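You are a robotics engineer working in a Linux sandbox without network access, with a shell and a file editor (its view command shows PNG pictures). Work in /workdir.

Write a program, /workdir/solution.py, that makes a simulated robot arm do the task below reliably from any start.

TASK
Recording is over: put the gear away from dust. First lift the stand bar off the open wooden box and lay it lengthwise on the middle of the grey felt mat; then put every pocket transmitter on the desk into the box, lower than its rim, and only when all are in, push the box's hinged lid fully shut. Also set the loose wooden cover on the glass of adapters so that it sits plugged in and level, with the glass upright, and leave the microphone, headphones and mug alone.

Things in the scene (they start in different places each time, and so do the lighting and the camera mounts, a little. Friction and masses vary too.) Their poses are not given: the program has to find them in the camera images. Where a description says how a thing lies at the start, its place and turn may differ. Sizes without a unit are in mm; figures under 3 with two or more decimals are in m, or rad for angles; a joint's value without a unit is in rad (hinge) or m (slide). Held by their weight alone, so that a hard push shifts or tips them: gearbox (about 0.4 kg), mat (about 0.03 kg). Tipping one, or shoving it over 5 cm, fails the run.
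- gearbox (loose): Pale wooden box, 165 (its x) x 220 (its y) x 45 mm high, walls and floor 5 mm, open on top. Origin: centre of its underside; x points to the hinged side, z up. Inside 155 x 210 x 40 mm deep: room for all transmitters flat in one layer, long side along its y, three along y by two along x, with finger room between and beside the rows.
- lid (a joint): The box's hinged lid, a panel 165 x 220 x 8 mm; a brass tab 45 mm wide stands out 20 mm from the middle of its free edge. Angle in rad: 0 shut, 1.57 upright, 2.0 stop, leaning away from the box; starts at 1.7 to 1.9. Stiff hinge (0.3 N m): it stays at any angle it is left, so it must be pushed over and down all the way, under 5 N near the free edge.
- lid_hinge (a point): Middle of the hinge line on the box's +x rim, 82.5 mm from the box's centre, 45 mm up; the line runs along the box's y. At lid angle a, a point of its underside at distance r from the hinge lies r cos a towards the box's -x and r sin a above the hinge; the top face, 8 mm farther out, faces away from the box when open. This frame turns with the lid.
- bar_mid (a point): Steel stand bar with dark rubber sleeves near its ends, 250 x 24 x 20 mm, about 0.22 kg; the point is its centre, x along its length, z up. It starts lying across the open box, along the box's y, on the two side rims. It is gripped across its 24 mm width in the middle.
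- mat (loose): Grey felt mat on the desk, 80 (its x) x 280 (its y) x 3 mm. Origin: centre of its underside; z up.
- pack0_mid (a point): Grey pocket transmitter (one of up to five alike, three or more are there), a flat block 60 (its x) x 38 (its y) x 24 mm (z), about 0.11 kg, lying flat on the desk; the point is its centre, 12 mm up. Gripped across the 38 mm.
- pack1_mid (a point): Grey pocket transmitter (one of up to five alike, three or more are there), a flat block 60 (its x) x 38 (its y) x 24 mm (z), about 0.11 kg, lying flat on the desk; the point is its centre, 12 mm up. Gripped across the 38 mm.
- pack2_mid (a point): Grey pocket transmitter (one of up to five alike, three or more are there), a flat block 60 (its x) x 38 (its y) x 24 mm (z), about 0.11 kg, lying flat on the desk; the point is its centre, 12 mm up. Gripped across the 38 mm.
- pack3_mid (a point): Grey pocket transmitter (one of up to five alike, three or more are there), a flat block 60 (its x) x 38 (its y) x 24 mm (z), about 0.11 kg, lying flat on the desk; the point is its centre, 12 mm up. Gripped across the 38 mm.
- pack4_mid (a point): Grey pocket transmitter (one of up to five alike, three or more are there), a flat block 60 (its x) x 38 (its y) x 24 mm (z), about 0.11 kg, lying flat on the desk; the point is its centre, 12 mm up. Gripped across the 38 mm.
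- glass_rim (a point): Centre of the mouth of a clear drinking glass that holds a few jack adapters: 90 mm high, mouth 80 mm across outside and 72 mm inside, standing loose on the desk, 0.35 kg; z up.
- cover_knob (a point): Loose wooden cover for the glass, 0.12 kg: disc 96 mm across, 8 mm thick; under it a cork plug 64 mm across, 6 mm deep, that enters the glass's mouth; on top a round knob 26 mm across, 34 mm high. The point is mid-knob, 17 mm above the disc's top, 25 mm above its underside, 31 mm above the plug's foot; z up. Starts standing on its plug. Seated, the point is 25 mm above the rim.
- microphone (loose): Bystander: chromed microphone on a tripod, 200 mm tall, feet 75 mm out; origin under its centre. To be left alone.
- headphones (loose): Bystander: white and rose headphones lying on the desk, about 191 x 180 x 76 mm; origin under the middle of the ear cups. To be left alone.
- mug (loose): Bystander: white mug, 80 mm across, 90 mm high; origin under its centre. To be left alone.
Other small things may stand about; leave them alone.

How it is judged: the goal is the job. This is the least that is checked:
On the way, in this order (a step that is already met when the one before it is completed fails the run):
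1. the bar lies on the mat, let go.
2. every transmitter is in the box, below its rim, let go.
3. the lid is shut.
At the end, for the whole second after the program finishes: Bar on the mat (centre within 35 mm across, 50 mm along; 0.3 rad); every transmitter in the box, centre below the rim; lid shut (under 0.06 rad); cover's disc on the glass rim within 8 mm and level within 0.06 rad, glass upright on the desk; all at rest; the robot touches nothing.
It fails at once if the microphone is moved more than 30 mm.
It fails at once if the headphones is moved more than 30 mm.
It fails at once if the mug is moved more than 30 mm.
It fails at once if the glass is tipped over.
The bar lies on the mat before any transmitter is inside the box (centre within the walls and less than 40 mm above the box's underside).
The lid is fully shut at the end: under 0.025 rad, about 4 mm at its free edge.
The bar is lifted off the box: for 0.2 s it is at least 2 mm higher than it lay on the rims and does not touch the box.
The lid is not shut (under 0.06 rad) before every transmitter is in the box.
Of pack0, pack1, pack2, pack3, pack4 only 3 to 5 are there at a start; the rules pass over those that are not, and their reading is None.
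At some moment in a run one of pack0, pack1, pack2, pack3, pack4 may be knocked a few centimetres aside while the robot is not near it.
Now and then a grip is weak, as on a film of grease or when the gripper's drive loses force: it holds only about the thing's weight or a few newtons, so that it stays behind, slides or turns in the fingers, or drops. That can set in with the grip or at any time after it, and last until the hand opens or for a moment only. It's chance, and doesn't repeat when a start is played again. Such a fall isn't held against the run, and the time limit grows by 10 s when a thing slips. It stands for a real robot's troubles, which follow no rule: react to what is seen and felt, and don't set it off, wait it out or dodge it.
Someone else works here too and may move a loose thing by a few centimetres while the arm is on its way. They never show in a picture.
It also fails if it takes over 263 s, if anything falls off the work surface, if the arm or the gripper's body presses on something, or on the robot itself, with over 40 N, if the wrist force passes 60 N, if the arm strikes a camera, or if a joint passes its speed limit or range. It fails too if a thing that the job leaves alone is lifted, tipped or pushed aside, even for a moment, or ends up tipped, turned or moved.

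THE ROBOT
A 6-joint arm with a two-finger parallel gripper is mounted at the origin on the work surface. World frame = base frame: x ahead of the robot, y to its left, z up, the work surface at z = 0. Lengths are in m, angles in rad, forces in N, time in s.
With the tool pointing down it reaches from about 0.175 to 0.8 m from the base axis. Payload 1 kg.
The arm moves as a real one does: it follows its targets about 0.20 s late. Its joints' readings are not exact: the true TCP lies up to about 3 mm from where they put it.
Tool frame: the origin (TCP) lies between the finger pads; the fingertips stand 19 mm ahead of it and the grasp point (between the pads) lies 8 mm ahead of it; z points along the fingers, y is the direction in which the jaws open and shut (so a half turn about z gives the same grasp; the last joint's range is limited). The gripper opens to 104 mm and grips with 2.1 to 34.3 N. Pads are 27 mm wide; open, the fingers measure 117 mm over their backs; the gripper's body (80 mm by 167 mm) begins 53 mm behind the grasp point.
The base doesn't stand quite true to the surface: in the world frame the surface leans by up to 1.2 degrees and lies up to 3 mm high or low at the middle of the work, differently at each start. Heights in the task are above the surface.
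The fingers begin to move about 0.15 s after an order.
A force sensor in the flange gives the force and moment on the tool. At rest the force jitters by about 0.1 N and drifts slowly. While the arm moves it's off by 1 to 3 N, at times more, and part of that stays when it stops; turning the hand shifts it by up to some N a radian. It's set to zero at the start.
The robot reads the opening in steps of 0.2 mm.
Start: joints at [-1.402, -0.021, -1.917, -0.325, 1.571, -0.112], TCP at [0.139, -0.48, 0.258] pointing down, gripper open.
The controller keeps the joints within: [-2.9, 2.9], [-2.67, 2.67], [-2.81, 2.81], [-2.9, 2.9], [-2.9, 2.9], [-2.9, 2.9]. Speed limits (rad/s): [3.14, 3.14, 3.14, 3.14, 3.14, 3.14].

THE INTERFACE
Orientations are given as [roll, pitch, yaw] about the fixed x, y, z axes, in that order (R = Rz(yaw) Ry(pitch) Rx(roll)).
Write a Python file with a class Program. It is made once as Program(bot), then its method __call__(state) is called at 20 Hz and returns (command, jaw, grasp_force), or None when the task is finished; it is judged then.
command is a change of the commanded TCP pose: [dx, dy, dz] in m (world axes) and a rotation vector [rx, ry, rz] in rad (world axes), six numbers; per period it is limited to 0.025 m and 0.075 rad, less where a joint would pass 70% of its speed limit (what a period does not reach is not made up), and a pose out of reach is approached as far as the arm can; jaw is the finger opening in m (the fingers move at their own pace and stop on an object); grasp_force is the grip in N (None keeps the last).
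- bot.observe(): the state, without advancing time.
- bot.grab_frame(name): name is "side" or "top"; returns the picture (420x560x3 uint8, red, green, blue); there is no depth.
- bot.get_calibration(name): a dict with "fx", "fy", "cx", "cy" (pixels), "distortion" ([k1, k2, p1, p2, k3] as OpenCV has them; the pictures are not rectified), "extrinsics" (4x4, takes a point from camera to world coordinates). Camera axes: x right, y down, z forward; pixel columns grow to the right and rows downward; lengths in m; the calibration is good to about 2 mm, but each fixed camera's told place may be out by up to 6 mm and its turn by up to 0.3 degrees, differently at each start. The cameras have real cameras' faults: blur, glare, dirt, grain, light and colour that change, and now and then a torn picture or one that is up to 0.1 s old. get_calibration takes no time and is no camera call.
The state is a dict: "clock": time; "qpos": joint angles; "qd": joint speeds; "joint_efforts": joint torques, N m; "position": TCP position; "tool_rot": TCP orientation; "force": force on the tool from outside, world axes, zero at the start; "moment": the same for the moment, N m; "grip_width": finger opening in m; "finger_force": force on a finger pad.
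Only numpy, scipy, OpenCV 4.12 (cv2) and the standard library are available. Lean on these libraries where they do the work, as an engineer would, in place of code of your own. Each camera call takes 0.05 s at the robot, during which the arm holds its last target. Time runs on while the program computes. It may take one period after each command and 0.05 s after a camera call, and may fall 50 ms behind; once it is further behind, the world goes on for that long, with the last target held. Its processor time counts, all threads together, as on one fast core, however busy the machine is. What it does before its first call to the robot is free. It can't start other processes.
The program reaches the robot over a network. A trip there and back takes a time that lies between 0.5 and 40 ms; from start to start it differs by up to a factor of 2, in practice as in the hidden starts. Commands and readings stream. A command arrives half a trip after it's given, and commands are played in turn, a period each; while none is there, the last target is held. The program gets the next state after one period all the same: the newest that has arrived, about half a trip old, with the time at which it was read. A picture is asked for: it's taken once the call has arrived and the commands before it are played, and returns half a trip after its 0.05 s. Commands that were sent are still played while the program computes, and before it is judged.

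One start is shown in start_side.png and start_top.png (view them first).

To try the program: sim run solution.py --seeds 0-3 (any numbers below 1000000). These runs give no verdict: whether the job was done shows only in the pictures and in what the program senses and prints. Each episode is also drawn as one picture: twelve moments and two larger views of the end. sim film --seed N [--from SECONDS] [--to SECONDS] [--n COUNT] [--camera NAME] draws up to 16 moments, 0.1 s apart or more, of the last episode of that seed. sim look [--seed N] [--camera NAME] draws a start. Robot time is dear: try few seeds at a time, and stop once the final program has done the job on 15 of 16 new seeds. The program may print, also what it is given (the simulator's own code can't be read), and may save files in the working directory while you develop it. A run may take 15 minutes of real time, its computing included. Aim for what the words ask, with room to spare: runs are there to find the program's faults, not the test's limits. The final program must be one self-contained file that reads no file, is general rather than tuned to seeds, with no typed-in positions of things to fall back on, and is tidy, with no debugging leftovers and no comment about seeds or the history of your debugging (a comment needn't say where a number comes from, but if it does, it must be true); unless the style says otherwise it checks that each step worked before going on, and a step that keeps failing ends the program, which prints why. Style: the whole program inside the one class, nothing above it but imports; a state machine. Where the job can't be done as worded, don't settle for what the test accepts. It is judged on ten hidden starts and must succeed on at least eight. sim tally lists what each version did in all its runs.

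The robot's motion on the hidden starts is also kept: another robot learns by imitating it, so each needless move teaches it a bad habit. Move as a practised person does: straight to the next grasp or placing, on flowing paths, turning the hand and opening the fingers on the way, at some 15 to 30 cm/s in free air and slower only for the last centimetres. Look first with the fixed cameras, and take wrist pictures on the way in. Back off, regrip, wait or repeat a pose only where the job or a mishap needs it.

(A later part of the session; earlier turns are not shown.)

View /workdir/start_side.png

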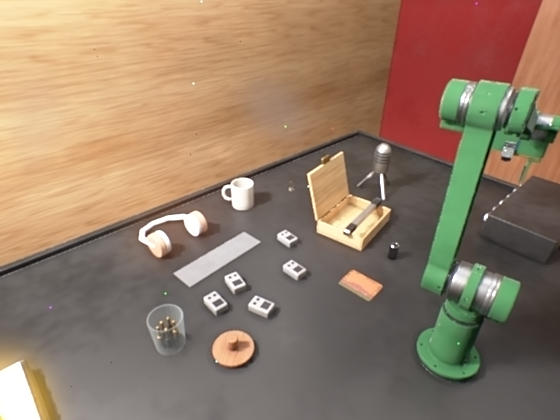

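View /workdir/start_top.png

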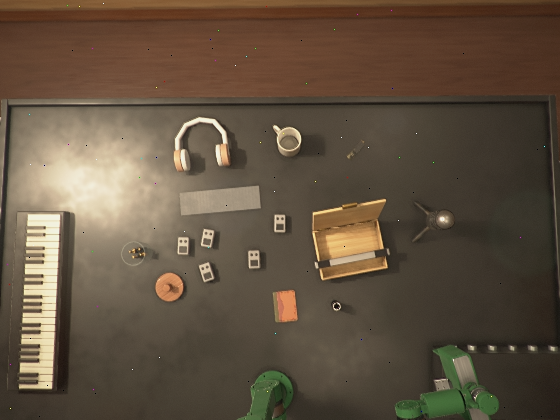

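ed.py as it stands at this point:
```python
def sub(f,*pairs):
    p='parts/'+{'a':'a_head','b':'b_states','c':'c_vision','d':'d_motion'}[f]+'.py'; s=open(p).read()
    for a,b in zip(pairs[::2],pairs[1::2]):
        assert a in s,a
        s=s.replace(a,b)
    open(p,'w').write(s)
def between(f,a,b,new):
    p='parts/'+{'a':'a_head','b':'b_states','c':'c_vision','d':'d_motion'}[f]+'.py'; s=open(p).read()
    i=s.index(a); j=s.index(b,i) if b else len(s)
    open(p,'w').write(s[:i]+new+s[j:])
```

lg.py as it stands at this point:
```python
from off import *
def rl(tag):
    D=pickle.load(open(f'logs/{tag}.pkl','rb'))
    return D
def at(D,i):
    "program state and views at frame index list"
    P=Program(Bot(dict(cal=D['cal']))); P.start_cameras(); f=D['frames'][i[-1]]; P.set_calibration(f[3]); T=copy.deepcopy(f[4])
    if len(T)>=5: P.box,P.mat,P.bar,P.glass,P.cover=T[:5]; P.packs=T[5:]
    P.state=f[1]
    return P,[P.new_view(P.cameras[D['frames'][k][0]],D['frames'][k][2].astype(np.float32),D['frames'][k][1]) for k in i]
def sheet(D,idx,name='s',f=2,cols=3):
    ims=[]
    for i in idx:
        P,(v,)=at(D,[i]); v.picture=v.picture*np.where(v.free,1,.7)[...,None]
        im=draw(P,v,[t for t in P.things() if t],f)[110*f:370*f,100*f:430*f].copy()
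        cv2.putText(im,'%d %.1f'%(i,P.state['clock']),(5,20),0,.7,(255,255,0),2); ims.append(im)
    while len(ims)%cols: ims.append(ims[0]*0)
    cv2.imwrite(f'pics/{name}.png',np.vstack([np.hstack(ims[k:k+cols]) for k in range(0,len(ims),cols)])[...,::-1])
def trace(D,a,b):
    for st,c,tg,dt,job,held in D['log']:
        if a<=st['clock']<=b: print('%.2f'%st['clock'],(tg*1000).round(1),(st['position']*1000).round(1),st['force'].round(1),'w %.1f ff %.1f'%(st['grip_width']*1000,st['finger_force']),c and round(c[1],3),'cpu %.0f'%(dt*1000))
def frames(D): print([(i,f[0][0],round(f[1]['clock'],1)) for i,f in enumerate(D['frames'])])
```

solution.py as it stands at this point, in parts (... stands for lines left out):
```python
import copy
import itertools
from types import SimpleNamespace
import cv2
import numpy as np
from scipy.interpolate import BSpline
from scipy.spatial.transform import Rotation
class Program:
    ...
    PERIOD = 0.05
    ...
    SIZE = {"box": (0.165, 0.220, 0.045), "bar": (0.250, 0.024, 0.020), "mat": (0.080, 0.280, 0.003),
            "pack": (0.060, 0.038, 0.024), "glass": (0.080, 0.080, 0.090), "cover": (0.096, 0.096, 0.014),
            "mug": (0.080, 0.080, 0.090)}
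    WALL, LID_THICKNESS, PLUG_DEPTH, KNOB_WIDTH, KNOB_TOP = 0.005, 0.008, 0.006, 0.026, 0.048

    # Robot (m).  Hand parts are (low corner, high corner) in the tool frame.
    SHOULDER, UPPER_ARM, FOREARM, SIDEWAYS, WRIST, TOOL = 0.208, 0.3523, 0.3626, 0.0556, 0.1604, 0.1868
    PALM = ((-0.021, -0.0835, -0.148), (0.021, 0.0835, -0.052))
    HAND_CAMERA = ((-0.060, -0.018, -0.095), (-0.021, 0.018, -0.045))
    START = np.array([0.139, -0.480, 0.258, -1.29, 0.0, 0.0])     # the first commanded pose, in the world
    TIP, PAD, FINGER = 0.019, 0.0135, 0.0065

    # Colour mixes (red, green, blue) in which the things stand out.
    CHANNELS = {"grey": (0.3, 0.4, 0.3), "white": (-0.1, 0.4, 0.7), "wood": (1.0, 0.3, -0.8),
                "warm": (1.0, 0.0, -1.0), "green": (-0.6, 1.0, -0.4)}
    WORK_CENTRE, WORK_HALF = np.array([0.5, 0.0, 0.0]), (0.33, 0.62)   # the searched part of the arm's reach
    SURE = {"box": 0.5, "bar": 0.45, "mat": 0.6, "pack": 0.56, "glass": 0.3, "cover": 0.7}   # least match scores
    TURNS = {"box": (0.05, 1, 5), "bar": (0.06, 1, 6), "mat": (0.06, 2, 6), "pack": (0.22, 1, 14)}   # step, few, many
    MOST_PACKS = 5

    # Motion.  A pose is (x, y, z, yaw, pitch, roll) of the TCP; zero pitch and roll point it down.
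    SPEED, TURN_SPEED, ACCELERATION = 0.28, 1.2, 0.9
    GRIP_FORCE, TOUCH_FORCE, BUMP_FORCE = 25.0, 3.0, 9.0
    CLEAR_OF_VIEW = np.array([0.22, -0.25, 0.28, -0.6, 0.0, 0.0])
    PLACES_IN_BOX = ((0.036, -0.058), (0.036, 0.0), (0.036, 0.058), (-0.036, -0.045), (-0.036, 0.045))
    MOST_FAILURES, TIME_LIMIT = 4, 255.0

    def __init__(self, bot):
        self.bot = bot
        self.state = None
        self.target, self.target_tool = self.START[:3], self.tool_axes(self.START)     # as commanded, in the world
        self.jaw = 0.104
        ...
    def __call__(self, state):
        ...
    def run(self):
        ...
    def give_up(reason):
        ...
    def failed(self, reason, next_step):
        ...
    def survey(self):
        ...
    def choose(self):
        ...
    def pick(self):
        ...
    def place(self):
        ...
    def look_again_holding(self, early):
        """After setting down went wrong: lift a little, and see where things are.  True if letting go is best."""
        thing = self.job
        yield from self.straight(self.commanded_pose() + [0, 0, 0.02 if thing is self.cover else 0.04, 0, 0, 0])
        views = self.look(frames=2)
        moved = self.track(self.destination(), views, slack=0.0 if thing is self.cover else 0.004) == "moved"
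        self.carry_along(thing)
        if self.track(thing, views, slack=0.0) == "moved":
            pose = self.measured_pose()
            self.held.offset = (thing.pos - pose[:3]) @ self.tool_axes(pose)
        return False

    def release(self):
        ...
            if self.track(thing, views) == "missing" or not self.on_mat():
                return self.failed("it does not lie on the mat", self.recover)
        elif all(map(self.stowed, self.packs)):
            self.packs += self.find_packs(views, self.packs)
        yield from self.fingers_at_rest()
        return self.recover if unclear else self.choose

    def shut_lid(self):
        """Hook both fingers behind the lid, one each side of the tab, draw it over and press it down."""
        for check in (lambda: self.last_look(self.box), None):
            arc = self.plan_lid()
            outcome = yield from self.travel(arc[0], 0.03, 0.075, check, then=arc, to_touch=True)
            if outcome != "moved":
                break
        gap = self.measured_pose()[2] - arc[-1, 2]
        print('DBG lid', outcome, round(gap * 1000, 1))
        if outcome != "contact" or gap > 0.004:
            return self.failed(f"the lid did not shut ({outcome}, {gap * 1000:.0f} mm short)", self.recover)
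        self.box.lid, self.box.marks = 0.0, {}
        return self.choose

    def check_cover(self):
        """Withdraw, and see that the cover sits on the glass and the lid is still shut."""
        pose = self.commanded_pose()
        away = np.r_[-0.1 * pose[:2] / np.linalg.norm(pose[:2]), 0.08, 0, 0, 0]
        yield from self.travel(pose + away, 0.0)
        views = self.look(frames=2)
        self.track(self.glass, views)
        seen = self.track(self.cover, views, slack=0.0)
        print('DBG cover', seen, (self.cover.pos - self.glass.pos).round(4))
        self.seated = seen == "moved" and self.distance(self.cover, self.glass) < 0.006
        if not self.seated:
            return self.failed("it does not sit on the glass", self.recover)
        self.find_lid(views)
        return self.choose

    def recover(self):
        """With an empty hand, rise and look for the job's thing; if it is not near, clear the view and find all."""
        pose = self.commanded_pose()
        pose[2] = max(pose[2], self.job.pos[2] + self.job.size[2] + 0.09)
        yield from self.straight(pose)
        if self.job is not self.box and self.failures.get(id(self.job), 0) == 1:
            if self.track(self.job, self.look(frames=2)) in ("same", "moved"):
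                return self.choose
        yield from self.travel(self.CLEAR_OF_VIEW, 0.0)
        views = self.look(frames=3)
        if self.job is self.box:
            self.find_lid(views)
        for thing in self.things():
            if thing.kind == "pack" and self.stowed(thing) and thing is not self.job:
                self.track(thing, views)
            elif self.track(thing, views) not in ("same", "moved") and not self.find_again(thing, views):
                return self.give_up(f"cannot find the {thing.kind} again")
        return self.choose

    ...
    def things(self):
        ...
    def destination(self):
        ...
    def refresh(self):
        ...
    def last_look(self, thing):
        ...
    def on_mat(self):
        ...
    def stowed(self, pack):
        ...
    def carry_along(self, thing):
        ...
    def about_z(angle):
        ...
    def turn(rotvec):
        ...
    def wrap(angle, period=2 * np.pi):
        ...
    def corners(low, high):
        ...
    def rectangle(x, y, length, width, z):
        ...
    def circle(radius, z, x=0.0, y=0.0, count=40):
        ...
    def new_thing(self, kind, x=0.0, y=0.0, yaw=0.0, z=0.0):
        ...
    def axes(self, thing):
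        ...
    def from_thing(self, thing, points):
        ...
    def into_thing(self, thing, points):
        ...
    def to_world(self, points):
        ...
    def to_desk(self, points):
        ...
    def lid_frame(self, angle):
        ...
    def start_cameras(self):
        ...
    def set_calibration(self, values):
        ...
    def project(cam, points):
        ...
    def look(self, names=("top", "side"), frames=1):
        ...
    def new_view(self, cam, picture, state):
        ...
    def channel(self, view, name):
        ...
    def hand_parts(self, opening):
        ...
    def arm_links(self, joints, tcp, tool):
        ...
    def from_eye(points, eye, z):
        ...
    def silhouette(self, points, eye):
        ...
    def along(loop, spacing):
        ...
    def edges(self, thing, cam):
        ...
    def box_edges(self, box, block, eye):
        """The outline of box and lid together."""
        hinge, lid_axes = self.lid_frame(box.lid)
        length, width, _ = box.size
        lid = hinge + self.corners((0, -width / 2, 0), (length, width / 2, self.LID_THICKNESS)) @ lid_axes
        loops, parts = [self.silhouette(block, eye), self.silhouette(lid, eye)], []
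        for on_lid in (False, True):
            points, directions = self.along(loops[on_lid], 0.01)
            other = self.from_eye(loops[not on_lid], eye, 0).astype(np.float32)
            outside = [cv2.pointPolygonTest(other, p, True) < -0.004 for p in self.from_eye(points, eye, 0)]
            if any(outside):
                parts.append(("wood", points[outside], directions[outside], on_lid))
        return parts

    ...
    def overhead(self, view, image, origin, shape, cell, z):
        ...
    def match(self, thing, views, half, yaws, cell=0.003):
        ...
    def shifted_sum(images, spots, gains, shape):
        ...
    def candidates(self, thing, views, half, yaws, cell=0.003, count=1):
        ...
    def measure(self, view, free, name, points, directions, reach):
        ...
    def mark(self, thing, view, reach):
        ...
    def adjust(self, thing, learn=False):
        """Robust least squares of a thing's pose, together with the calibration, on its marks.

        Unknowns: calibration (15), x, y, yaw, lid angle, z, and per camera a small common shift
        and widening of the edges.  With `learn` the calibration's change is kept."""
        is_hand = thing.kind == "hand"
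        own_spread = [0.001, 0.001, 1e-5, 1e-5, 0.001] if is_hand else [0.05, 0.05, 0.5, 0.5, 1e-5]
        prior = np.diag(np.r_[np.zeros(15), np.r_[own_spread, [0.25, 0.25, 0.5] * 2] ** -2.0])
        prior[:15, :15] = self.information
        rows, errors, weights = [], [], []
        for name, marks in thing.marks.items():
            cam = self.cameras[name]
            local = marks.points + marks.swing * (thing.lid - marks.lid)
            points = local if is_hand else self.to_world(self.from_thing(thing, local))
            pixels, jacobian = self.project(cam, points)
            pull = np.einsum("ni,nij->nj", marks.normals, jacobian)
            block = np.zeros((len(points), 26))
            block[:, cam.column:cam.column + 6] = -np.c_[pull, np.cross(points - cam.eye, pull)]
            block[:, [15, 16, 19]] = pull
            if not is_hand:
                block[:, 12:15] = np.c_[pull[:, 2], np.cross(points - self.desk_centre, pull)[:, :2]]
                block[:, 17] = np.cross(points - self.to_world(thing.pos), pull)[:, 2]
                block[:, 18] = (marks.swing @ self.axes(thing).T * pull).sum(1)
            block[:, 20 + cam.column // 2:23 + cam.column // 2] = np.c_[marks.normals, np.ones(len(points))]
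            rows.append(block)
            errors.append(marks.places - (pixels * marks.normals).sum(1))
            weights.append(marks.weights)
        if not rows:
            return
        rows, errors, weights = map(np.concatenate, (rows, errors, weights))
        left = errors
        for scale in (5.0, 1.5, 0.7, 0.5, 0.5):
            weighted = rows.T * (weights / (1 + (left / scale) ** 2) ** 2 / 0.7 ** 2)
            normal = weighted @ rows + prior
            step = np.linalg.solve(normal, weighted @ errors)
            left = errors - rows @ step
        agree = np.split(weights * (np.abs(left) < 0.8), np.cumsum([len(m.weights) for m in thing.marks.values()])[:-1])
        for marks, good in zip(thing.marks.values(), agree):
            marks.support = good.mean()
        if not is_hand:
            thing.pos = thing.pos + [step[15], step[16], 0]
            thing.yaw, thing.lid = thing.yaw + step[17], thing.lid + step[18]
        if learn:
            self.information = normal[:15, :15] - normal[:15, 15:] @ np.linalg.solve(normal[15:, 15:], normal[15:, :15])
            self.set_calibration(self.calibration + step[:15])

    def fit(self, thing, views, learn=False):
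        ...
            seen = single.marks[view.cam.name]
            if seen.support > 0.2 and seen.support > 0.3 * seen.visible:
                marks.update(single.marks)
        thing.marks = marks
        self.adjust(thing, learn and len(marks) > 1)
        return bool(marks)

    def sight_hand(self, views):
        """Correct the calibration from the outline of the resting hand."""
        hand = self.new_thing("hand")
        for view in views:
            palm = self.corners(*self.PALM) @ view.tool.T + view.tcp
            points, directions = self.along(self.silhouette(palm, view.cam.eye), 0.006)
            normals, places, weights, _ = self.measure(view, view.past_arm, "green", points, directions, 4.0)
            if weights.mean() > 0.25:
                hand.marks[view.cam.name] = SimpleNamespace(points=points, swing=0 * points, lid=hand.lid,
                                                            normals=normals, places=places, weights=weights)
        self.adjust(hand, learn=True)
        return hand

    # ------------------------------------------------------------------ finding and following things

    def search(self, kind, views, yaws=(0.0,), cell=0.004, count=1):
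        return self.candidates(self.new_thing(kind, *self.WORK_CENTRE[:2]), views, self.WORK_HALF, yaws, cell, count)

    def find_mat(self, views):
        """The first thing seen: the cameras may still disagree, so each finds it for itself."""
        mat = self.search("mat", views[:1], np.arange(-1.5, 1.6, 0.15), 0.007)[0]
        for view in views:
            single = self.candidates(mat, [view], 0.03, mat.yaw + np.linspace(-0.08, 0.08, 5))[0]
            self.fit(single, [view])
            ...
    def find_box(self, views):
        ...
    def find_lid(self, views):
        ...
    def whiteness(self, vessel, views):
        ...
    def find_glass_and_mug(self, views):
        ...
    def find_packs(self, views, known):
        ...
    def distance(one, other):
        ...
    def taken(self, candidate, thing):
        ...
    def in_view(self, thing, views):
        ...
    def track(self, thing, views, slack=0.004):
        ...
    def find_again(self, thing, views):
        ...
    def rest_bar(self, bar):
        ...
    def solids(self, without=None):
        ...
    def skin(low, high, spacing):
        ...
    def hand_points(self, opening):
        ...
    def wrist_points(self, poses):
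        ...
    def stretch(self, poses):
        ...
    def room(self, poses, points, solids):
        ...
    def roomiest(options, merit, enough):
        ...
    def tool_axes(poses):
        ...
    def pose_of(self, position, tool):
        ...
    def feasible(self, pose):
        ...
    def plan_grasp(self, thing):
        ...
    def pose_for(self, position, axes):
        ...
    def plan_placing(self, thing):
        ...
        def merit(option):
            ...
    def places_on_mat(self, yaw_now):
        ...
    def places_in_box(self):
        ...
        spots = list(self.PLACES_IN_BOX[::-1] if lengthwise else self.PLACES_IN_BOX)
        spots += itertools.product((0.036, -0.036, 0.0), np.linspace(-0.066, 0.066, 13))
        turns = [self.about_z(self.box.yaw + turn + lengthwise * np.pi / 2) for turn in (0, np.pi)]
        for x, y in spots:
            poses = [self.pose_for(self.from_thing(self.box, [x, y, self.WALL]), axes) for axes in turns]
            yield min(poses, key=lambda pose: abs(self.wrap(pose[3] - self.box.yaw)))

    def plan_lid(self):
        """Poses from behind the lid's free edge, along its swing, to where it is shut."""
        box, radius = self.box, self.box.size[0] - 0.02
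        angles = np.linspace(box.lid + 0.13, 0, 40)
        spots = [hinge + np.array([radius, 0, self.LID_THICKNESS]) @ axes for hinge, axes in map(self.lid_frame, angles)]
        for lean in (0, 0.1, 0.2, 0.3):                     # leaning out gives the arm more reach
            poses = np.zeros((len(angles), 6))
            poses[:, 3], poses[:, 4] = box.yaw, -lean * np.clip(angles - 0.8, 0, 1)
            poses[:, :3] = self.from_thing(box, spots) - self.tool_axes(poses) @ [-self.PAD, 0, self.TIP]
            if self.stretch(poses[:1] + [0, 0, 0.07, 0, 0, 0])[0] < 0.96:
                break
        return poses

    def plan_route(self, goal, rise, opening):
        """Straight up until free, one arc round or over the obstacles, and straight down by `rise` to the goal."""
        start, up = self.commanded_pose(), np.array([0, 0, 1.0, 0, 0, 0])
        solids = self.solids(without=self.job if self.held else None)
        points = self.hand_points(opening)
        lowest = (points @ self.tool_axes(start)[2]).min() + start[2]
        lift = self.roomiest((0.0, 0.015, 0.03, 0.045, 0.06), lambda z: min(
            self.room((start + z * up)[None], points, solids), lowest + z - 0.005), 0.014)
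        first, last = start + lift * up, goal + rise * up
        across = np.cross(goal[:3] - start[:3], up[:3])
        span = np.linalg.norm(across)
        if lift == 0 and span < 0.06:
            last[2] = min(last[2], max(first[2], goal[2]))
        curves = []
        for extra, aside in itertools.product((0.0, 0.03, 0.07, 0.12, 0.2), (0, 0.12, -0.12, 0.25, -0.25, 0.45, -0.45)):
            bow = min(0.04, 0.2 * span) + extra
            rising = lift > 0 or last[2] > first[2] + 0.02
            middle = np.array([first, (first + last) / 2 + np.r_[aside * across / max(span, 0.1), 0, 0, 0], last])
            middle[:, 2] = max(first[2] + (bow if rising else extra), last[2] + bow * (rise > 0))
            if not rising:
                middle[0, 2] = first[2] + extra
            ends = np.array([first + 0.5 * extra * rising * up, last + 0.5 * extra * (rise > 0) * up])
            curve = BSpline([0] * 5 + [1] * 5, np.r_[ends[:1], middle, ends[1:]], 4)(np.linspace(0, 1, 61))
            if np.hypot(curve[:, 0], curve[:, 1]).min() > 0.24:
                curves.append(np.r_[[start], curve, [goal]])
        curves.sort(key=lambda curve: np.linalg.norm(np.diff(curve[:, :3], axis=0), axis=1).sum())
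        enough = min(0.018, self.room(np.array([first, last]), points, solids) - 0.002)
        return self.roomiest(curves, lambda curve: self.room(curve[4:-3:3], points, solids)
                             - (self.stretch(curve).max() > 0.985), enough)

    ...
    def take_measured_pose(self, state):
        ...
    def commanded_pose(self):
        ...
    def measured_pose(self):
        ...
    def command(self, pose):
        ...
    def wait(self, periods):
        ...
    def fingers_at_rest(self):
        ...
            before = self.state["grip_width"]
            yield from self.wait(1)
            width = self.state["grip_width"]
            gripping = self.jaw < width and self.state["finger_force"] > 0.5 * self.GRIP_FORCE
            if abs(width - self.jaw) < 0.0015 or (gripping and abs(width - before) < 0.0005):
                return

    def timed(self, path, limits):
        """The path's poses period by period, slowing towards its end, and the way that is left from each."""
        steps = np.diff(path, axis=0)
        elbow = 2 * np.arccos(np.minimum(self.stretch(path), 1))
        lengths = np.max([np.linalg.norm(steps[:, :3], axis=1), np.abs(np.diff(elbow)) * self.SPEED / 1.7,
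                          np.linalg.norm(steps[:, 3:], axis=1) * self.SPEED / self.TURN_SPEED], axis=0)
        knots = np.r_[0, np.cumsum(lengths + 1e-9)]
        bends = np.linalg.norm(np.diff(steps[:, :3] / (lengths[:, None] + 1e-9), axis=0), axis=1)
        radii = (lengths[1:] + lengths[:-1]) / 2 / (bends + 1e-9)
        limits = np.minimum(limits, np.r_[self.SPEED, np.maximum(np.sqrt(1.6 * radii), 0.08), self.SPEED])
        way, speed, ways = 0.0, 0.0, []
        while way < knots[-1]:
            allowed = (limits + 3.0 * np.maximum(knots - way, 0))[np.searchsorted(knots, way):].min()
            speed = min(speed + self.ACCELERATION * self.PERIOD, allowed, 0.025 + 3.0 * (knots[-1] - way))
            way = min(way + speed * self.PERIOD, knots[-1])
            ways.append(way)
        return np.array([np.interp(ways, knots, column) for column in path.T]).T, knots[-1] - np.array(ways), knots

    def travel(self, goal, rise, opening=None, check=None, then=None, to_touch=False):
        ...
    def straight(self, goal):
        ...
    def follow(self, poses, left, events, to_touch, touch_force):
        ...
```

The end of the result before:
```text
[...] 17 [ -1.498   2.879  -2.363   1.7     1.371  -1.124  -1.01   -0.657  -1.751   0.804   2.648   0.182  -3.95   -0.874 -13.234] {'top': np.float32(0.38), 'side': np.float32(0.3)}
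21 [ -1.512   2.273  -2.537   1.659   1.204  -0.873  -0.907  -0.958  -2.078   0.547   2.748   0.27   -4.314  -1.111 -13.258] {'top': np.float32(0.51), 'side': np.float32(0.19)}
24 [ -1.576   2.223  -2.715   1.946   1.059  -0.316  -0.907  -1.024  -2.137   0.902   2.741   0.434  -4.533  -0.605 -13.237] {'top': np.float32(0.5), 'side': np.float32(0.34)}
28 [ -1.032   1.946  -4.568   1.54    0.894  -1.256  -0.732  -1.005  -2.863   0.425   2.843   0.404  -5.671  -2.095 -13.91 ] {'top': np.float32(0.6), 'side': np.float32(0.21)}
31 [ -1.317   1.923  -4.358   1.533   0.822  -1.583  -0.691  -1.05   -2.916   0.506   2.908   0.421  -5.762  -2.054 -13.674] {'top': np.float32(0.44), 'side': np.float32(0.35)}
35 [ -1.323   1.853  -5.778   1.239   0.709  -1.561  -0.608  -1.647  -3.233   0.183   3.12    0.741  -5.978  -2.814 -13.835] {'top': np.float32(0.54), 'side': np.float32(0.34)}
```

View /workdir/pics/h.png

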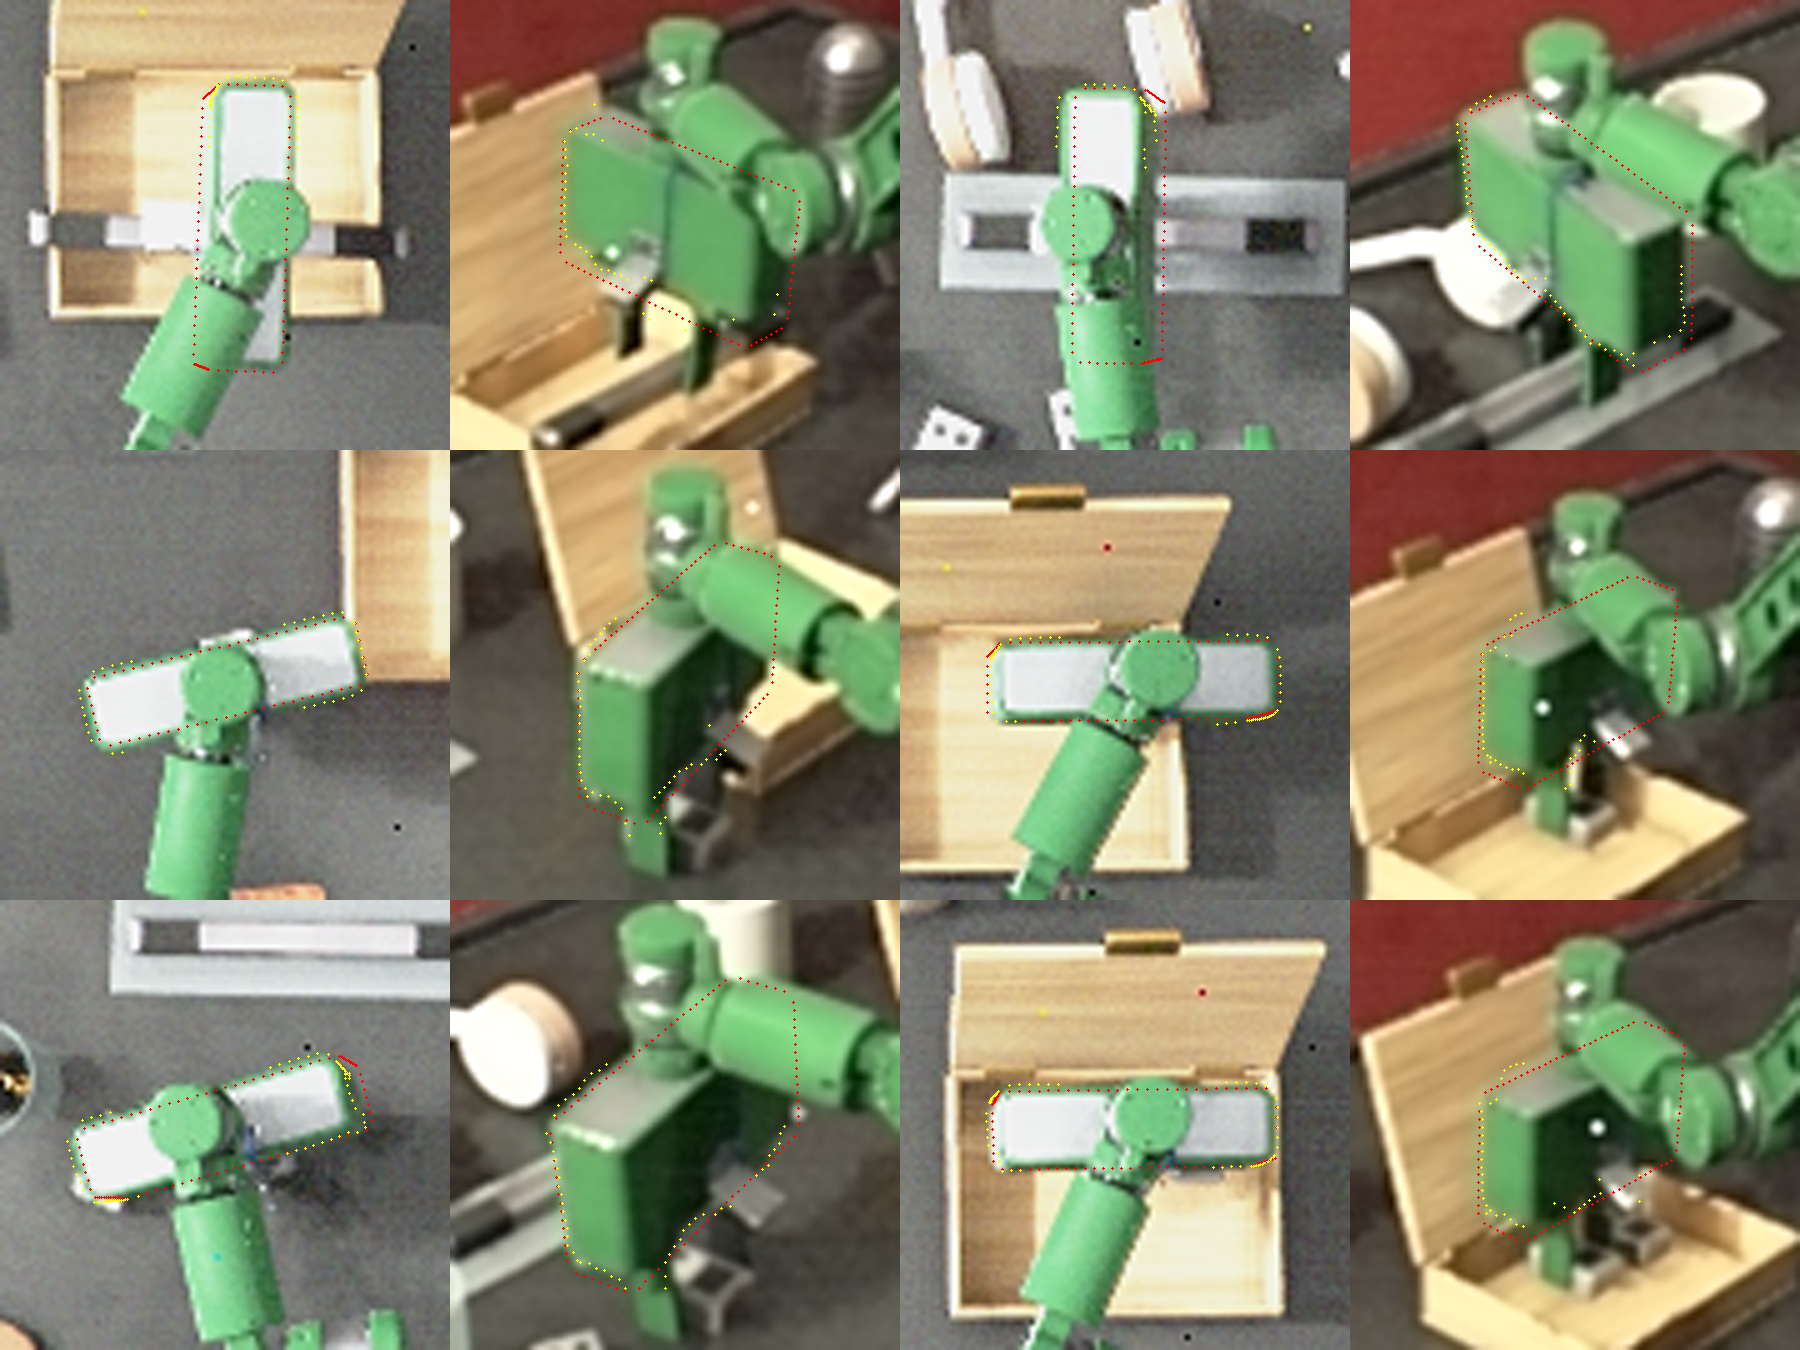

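```bash
cd /workdir; python3 - <<'E'
from ed import *
between('d','    def plan_lid(','    def plan_route(','''    def lid_pose(self, angle, radius, lean, opening, turn):
        """The pose with the far finger's tip on the lid's top face, and the hand leaning away by `lean`."""
        hinge, lid_axes = self.lid_frame(angle)
        tip = self.from_thing(self.box, hinge + np.array([radius, 0, self.LID_THICKNESS]) @ lid_axes)
        leaning = self.axes(self.box) @ self.turn([0, lean, 0])
        tool = leaning @ self.about_z(turn) * [1, -1, -1]
        return self.pose_of(tip - leaning @ [opening / 2, 0, -self.TIP], tool)

    def plan_lid(self):
        """Poses that swing the pinched lid past upright, and poses that push it down from there with one finger."""
        box, radius, turn = self.box, self.box.size[0] - 0.02, -np.pi / 2
        swing = []
        if box.lid > self.LID_LET_GO + 0.15:
            swing = [self.lid_pose(angle, radius, angle - np.pi / 2, self.LID_THICKNESS, turn)
                     for angle in np.linspace(box.lid, self.LID_LET_GO, 24)]
            # At the edge of the arm's reach the hand starts more upright, and the closing fingers raise the lid to it.
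            while len(swing) > 10 and self.stretch(swing[0][None] + [0, 0, 0.06, 0, 0, 0])[0] > 0.975:
                swing.pop(0)
        first = self.LID_LET_GO if swing else box.lid + 0.1
        shares = np.linspace(0, 1, 30)
        eased = np.clip(1 - shares / [[0.7], [0.15]], 0, 1) ** [[1.5], [1]] * bool(swing)
        push = [self.lid_pose(first * (1 - share), radius, (first - np.pi / 2) * leaning,
                              self.LID_OPENING - (self.LID_OPENING - self.LID_THICKNESS) * pinching, turn)
                for share, leaning, pinching in zip(shares, *eased)]
        return np.array(swing), np.array(push)

''')
sub('a','    MOST_FAILURES,','    LID_LET_GO, LID_OPENING = 1.1, 0.064             # lid angle at which the pinch ends; jaws before and after it\n    MOST_FAILURES,')
between('b','    def shut_lid(','    def check_cover(','''    def shut_lid(self):
        """Pinch the lid and swing it past upright, since a plain pull would drag the box; then push it down."""
        for check in (lambda: self.last_look(self.box), None):
            swing, push = self.plan_lid()
            opening = self.LID_OPENING
            if len(swing):
                opening += 0.25 * (self.box.lid - np.pi / 2 - abs(swing[0, 5]))
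            outcome = yield from self.travel(swing[0] if len(swing) else push[0], 0.06, min(opening, 0.104), check)
            if outcome != "moved":
                break
        if outcome != "arrived":
            return self.failed(f"could not reach the lid ({outcome})", self.recover)
        if len(swing):
            self.jaw = 0.0
            yield from self.fingers_at_rest()
            print('DBG pinch', self.state['grip_width'])
            if not 0.003 < self.state["grip_width"] < 0.025:
                self.jaw = self.LID_OPENING
                return self.failed("the fingers missed the lid", self.recover)
        path = np.array([*swing[:-1], *push])
        let_go = (len(path) - len(push), lambda: setattr(self, "jaw", self.LID_OPENING))
        outcome = yield from self.follow(path, [let_go], to_touch=True, speed=0.2, firm=True)
        self.jaw = self.LID_OPENING
        gap = self.measured_pose()[2] - push[-1, 2]
        print('DBG lid', outcome, round(gap * 1000, 1))
        if outcome != "contact" or gap > 0.006:
            return self.failed(f"the lid did not shut ({outcome}, {gap * 1000:.0f} mm short)", self.recover)
        self.box.lid, self.box.marks = 0.0, {}
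        return self.choose

''')
between('d','    def timed(',None,'''    def timed(self, path, speed):
        """Distances along the path: of its poses, and of the commands, which slow down for bends and the end."""
        steps = np.diff(path, axis=0)
        elbow = 2 * np.arccos(np.minimum(self.stretch(path), 1))
        lengths = 1e-9 + np.max([np.linalg.norm(steps[:, :3], axis=1), np.abs(np.diff(elbow)) * speed / 1.7,
                                 np.linalg.norm(steps[:, 3:], axis=1) * speed / self.TURN_SPEED], axis=0)
        knots = np.r_[0, np.cumsum(lengths)]
        bends = np.linalg.norm(np.diff(steps[:, :3] / lengths[:, None], axis=0), axis=1)
        radii = (lengths[1:] + lengths[:-1]) / 2 / (bends + 1e-9)
        limits = np.r_[speed, np.clip(np.sqrt(1.6 * radii), 0.08, speed), 0.025]
        ways, pace = [0.0], 0.0
        while ways[-1] < knots[-1]:
            allowed = (limits + 3.2 * (knots - ways[-1]))[knots > ways[-1]].min()
            pace = min(pace + self.ACCELERATION * self.PERIOD, allowed, speed)
            ways.append(min(ways[-1] + pace * self.PERIOD, knots[-1]))
        return knots, np.array(ways[1:])

    def travel(self, goal, rise, opening=None, check=None, to_touch=False):
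        """Move to the goal, setting the fingers once they are free and calling `check` on the way in."""
        path = self.plan_route(goal, rise, max(opening or 0, self.state["grip_width"]))
        events = [(3, lambda: setattr(self, "jaw", opening))] if opening else []
        if check:
            far = np.linalg.norm(path[:, :3] - goal[:3], axis=1) > rise + 0.015
            events.append((max(far.sum(), 3), check))
        return (yield from self.follow(path, events, to_touch))

    def lift(self, height):
        pose = self.commanded_pose()
        yield from self.follow(np.array([pose, pose + [0, 0, height, 0, 0, 0]]), guarded=False)

    def follow(self, path, events=(), to_touch=False, speed=SPEED, firm=False, guarded=True):
        """Play a path and let the arm catch up; with `to_touch` go on downwards until something is felt.

        Events are (index on the path, function).  The result is "arrived", "contact", "bump", "lost",
        "no contact", or what an event returned."""
        knots, ways = self.timed(path, speed)
        poses = np.array([np.interp(ways, knots, column) for column in path.T]).T
        tail = path[-1] - np.outer(np.arange(1, 31), [0, 0, 0.0007 * to_touch, 0, 0, 0])
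        events, forces = list(events), []
        for index, pose in enumerate(np.r_[poses, tail]):
            way, extra = ways[min(index, len(ways) - 1)], index - len(ways)
            while events and way >= knots[events[0][0]]:
                outcome = events.pop(0)[1]()
                if outcome:
                    return outcome
            yield self.command(pose)
            if self.held and self.state["grip_width"] < self.held.width - 0.008:
                return "lost"
            forces.append(self.state["force"])
            if guarded and len(forces) > 10:
                change = forces[-1] - np.median(forces[-14:-4], axis=0)
                scale = 2.0 if firm else 1.0
                touched = to_touch and knots[-1] - way < 0.008 and change[2] > scale * self.TOUCH_FORCE
                if touched or np.linalg.norm(change) > scale * self.BUMP_FORCE:
                    yield from self.halt()
                    return "contact" if change[2] > 0.7 * np.linalg.norm(change) else "bump"
            if extra >= 0 and not to_touch:
                if np.linalg.norm(self.state["position"] - self.to_world(path[-1, :3])) < 0.0025:
                    return "arrived"
                if extra == 14:                               # at rest off the goal: part of a step was not made
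                    self.take_measured_pose(self.state)
        return "no contact" if to_touch else "arrived"

    def halt(self):
        """Take back what the arm has not yet followed."""
        pose = self.measured_pose()
        while np.linalg.norm(self.target - self.to_world(pose[:3])) > 1e-6:
            yield self.command(pose)
''')
sub('b','''        yield from self.straight(self.commanded_pose() + [0, 0, 0.02 if thing is self.cover else 0.04, 0, 0, 0])''','''        yield from self.lift(0.02 if thing is self.cover else 0.04)''',
'''        pose = self.commanded_pose()
        pose[2] = max(pose[2], self.job.pos[2] + self.job.size[2] + 0.09)
        yield from self.straight(pose)
''','''        yield from self.lift(max(0.06 * (self.job is self.box), self.job.pos[2] + self.job.size[2] + 0.09 - self.commanded_pose()[2], 0))
''')
sub('c','''            outside = [cv2.pointPolygonTest(other, p, True) < -0.004 for p''','''            outside = [cv2.pointPolygonTest(other, p, True) < margin for p''',
'''        for on_lid in (False, True):''','''        margin = -0.004 if box.lid > 0.2 else 0.0005
        for on_lid in (False, True):''')
between('c','    def sight_hand(','    # ------------------------------------------------------------------ finding','''    def sight_hand(self, views):
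        """Correct the calibration from the resting hand: the green palm's outline and the grey plate on top of it."""
        hand = self.new_thing("hand")
        thickness, length, top, bottom, inset = self.PALM_SEEN
        bevel = 0.004
        outline = np.concatenate([self.rectangle(0, 0, thickness - a, length - b, z) for z in (top, bottom)
                                  for a, b in ((2 * bevel, 0), (0, 2 * bevel))])
        plate = self.rectangle(0, 0, thickness - 2 * inset, length - 2 * inset, top)
        for view in views:
            loops = self.silhouette(outline @ view.tool.T + view.tcp, view.cam.eye), plate @ view.tool.T + view.tcp
            points, directions = map(np.concatenate, zip(*(self.along(loop, 0.007) for loop in loops)))
            normals, places, weights, _ = self.measure(view, view.past_arm, "green", points, directions, 3.5)
            if weights.mean() > 0.2:
                hand.marks[view.cam.name] = SimpleNamespace(points=points, swing=0 * points, lid=hand.lid,
                                                            normals=normals, places=places, weights=weights)
        self.adjust(hand, learn=True)
        return hand

''')
sub('a','    HAND_CAMERA =','    PALM_SEEN = (0.046, 0.170, -0.149, -0.060, 0.007)      # as pictured: thickness, length, top, bottom, green border\n    HAND_CAMERA =')
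E
cat > palm.py <<'E'
from lg import *
runs=[]
for tag in sys.argv[1:]:
    D=rl(tag); S=[]
    for h in D['hands']: S.append([D['frames'][k][:3] for k in (h-2,h-1)])
    if tag=='7184':
        L,PP,C=pickle.load(open('probe.pkl','rb'))
        S+=[[('top',p[0],p[1]),('side',p[0],p[2])] for p in PP[1:]]
    fr={n:[f[2] for f in D['frames'][:4] if f[0]==n]*3 for n in('top','side')}
    P=Program(Bot(dict(cal=D['cal'],st=D['frames'][0][1],**fr))); P.state=D['frames'][0][1]; next(P.survey())
    runs.append((P,P.information.copy(),P.calibration.copy(),[[P.new_view(P.cameras[n],im.astype(np.float32),st) for n,st,im in s] for s in S]))
dims=np.array(Program.PALM_SEEN)
for it in range(5):
    Program.PALM_SEEN=tuple(dims); H=np.eye(7)/.01**2; g=np.zeros(7); per=[]
    for P,I0,c0,S in runs:
        N=np.zeros((22,22)); b=np.zeros(22); N[:15,:15]=I0; b[:15]=I0@(c0-P.calibration); sup=[]
        for V in S:
            c=P.calibration.copy(); hand=P.sight_hand(V); P.set_calibration(c); P.information=I0.copy()
            rows=[];e=[];w=[]
            for v in V:
                m=hand.marks.get(v.cam.name)
                if m is None: continue
                sup.append(m.support)
                px,J=P.project(v.cam,m.points); pull=np.einsum('ni,nij->nj',m.normals,J); loc=(m.points-v.tcp)@v.tool; pl=pull@v.tool
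                B=np.zeros((len(px),31)); B[:,v.cam.column:v.cam.column+6]=-np.c_[pull,np.cross(m.points-v.cam.eye,pull)]
                t=(loc[:,2]-dims[3])/(dims[2]-dims[3]); isplate=(np.abs(loc[:,0])<dims[0]/2-dims[4]+1e-5)&(np.abs(loc[:,1])<dims[1]/2-dims[4]+1e-5)
                sx=np.clip(loc[:,0]/.015,-1,1); sy=np.clip(loc[:,1]/.078,-1,1)
                B[:,15:22]=np.c_[pl[:,0]*sx/2,pl[:,1]*sy/2,pl[:,2]*t,pl[:,2]*(1-t),-(pl[:,0]*sx+pl[:,1]*sy)*isplate,pl[:,0],pl[:,1]]
                B[:,22:25]=pull; k=25+v.cam.column//2; B[:,k:k+3]=np.c_[m.normals,np.ones(len(px))]
                rows.append(B); r=m.places-(px*m.normals).sum(1); e.append(r); w.append(m.weights/(1+(r/(2,1.2,.8,.8,.8)[it])**2)**2/.49)
            if not rows: continue
            B,e,w=map(np.concatenate,(rows,e,w)); n=B.T*w@B; n[22:,22:]+=np.diag(np.array([.001]*3+[.25,.25,.3]*2)**-2.); bb=B.T*w@e
            K=n[:22,22:]@np.linalg.inv(n[22:,22:]); N+=n[:22,:22]-K@n[22:,:22]; b+=bb[:22]-K@bb[22:]
        K=N[15:,:15]@np.linalg.inv(N[:15,:15]); H+=N[15:,15:]-K@N[:15,15:]; g+=b[15:]-K@b[:15]; per.append((N,b,np.mean(sup)))
    d=np.linalg.solve(H,g); dims=dims+d[:5]
    for (P,*_),(N,b,s) in zip(runs,per): P.set_calibration(P.calibration+np.linalg.solve(N[:15,:15],b[:15]-N[:15,15:]@d))
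    print(dims*1000,d[5:]*1000,np.sqrt(np.diag(np.linalg.inv(H)))*1000,np.array([p[2] for p in per]))
for P,I0,c0,S in runs: print(P.calibration*1000)
E
python3 palm.py 7184; python3 - <<'E'
from lg import *
D=rl('7184'); P,V=at(D,[39,42]); b=P.box.pos.copy(); P.box=P.find_box(V); print(b,P.box.pos,P.box.lid)
E
```

```text
[  45.227  166.496 -150.337  -61.814    4.374] [-0.054 -0.061] [0.278 0.336 1.382 1.423 0.264 0.415 0.422] [0.286]
[  45.196  165.974 -150.618  -63.908    4.118] [ 0.065 -0.028] [0.278 0.327 1.386 1.436 0.258 0.415 0.421] [0.342]
[  45.336  165.908 -150.82   -65.62     4.125] [0.067 0.004] [0.294 0.348 1.393 1.448 0.269 0.42  0.429] [0.359]
[  45.348  165.768 -150.956  -66.766    4.039] [ 0.01  -0.028] [0.289 0.344 1.393 1.427 0.269 0.418 0.428] [0.371]
[  45.223  165.554 -151.121  -67.423    3.856] [ 0.013 -0.077] [0.288 0.339 1.393 1.417 0.27  0.416 0.427] [0.373]
[ -0.79    0.719  -1.696   1.11    0.694  -1.435  -2.341  -4.251   2.133   3.32    1.382   0.736  -2.768  -0.055 -16.664]
[ 0.554 -0.192  0.   ] [ 0.286 -0.134  0.   ] 2.165668947973926
```

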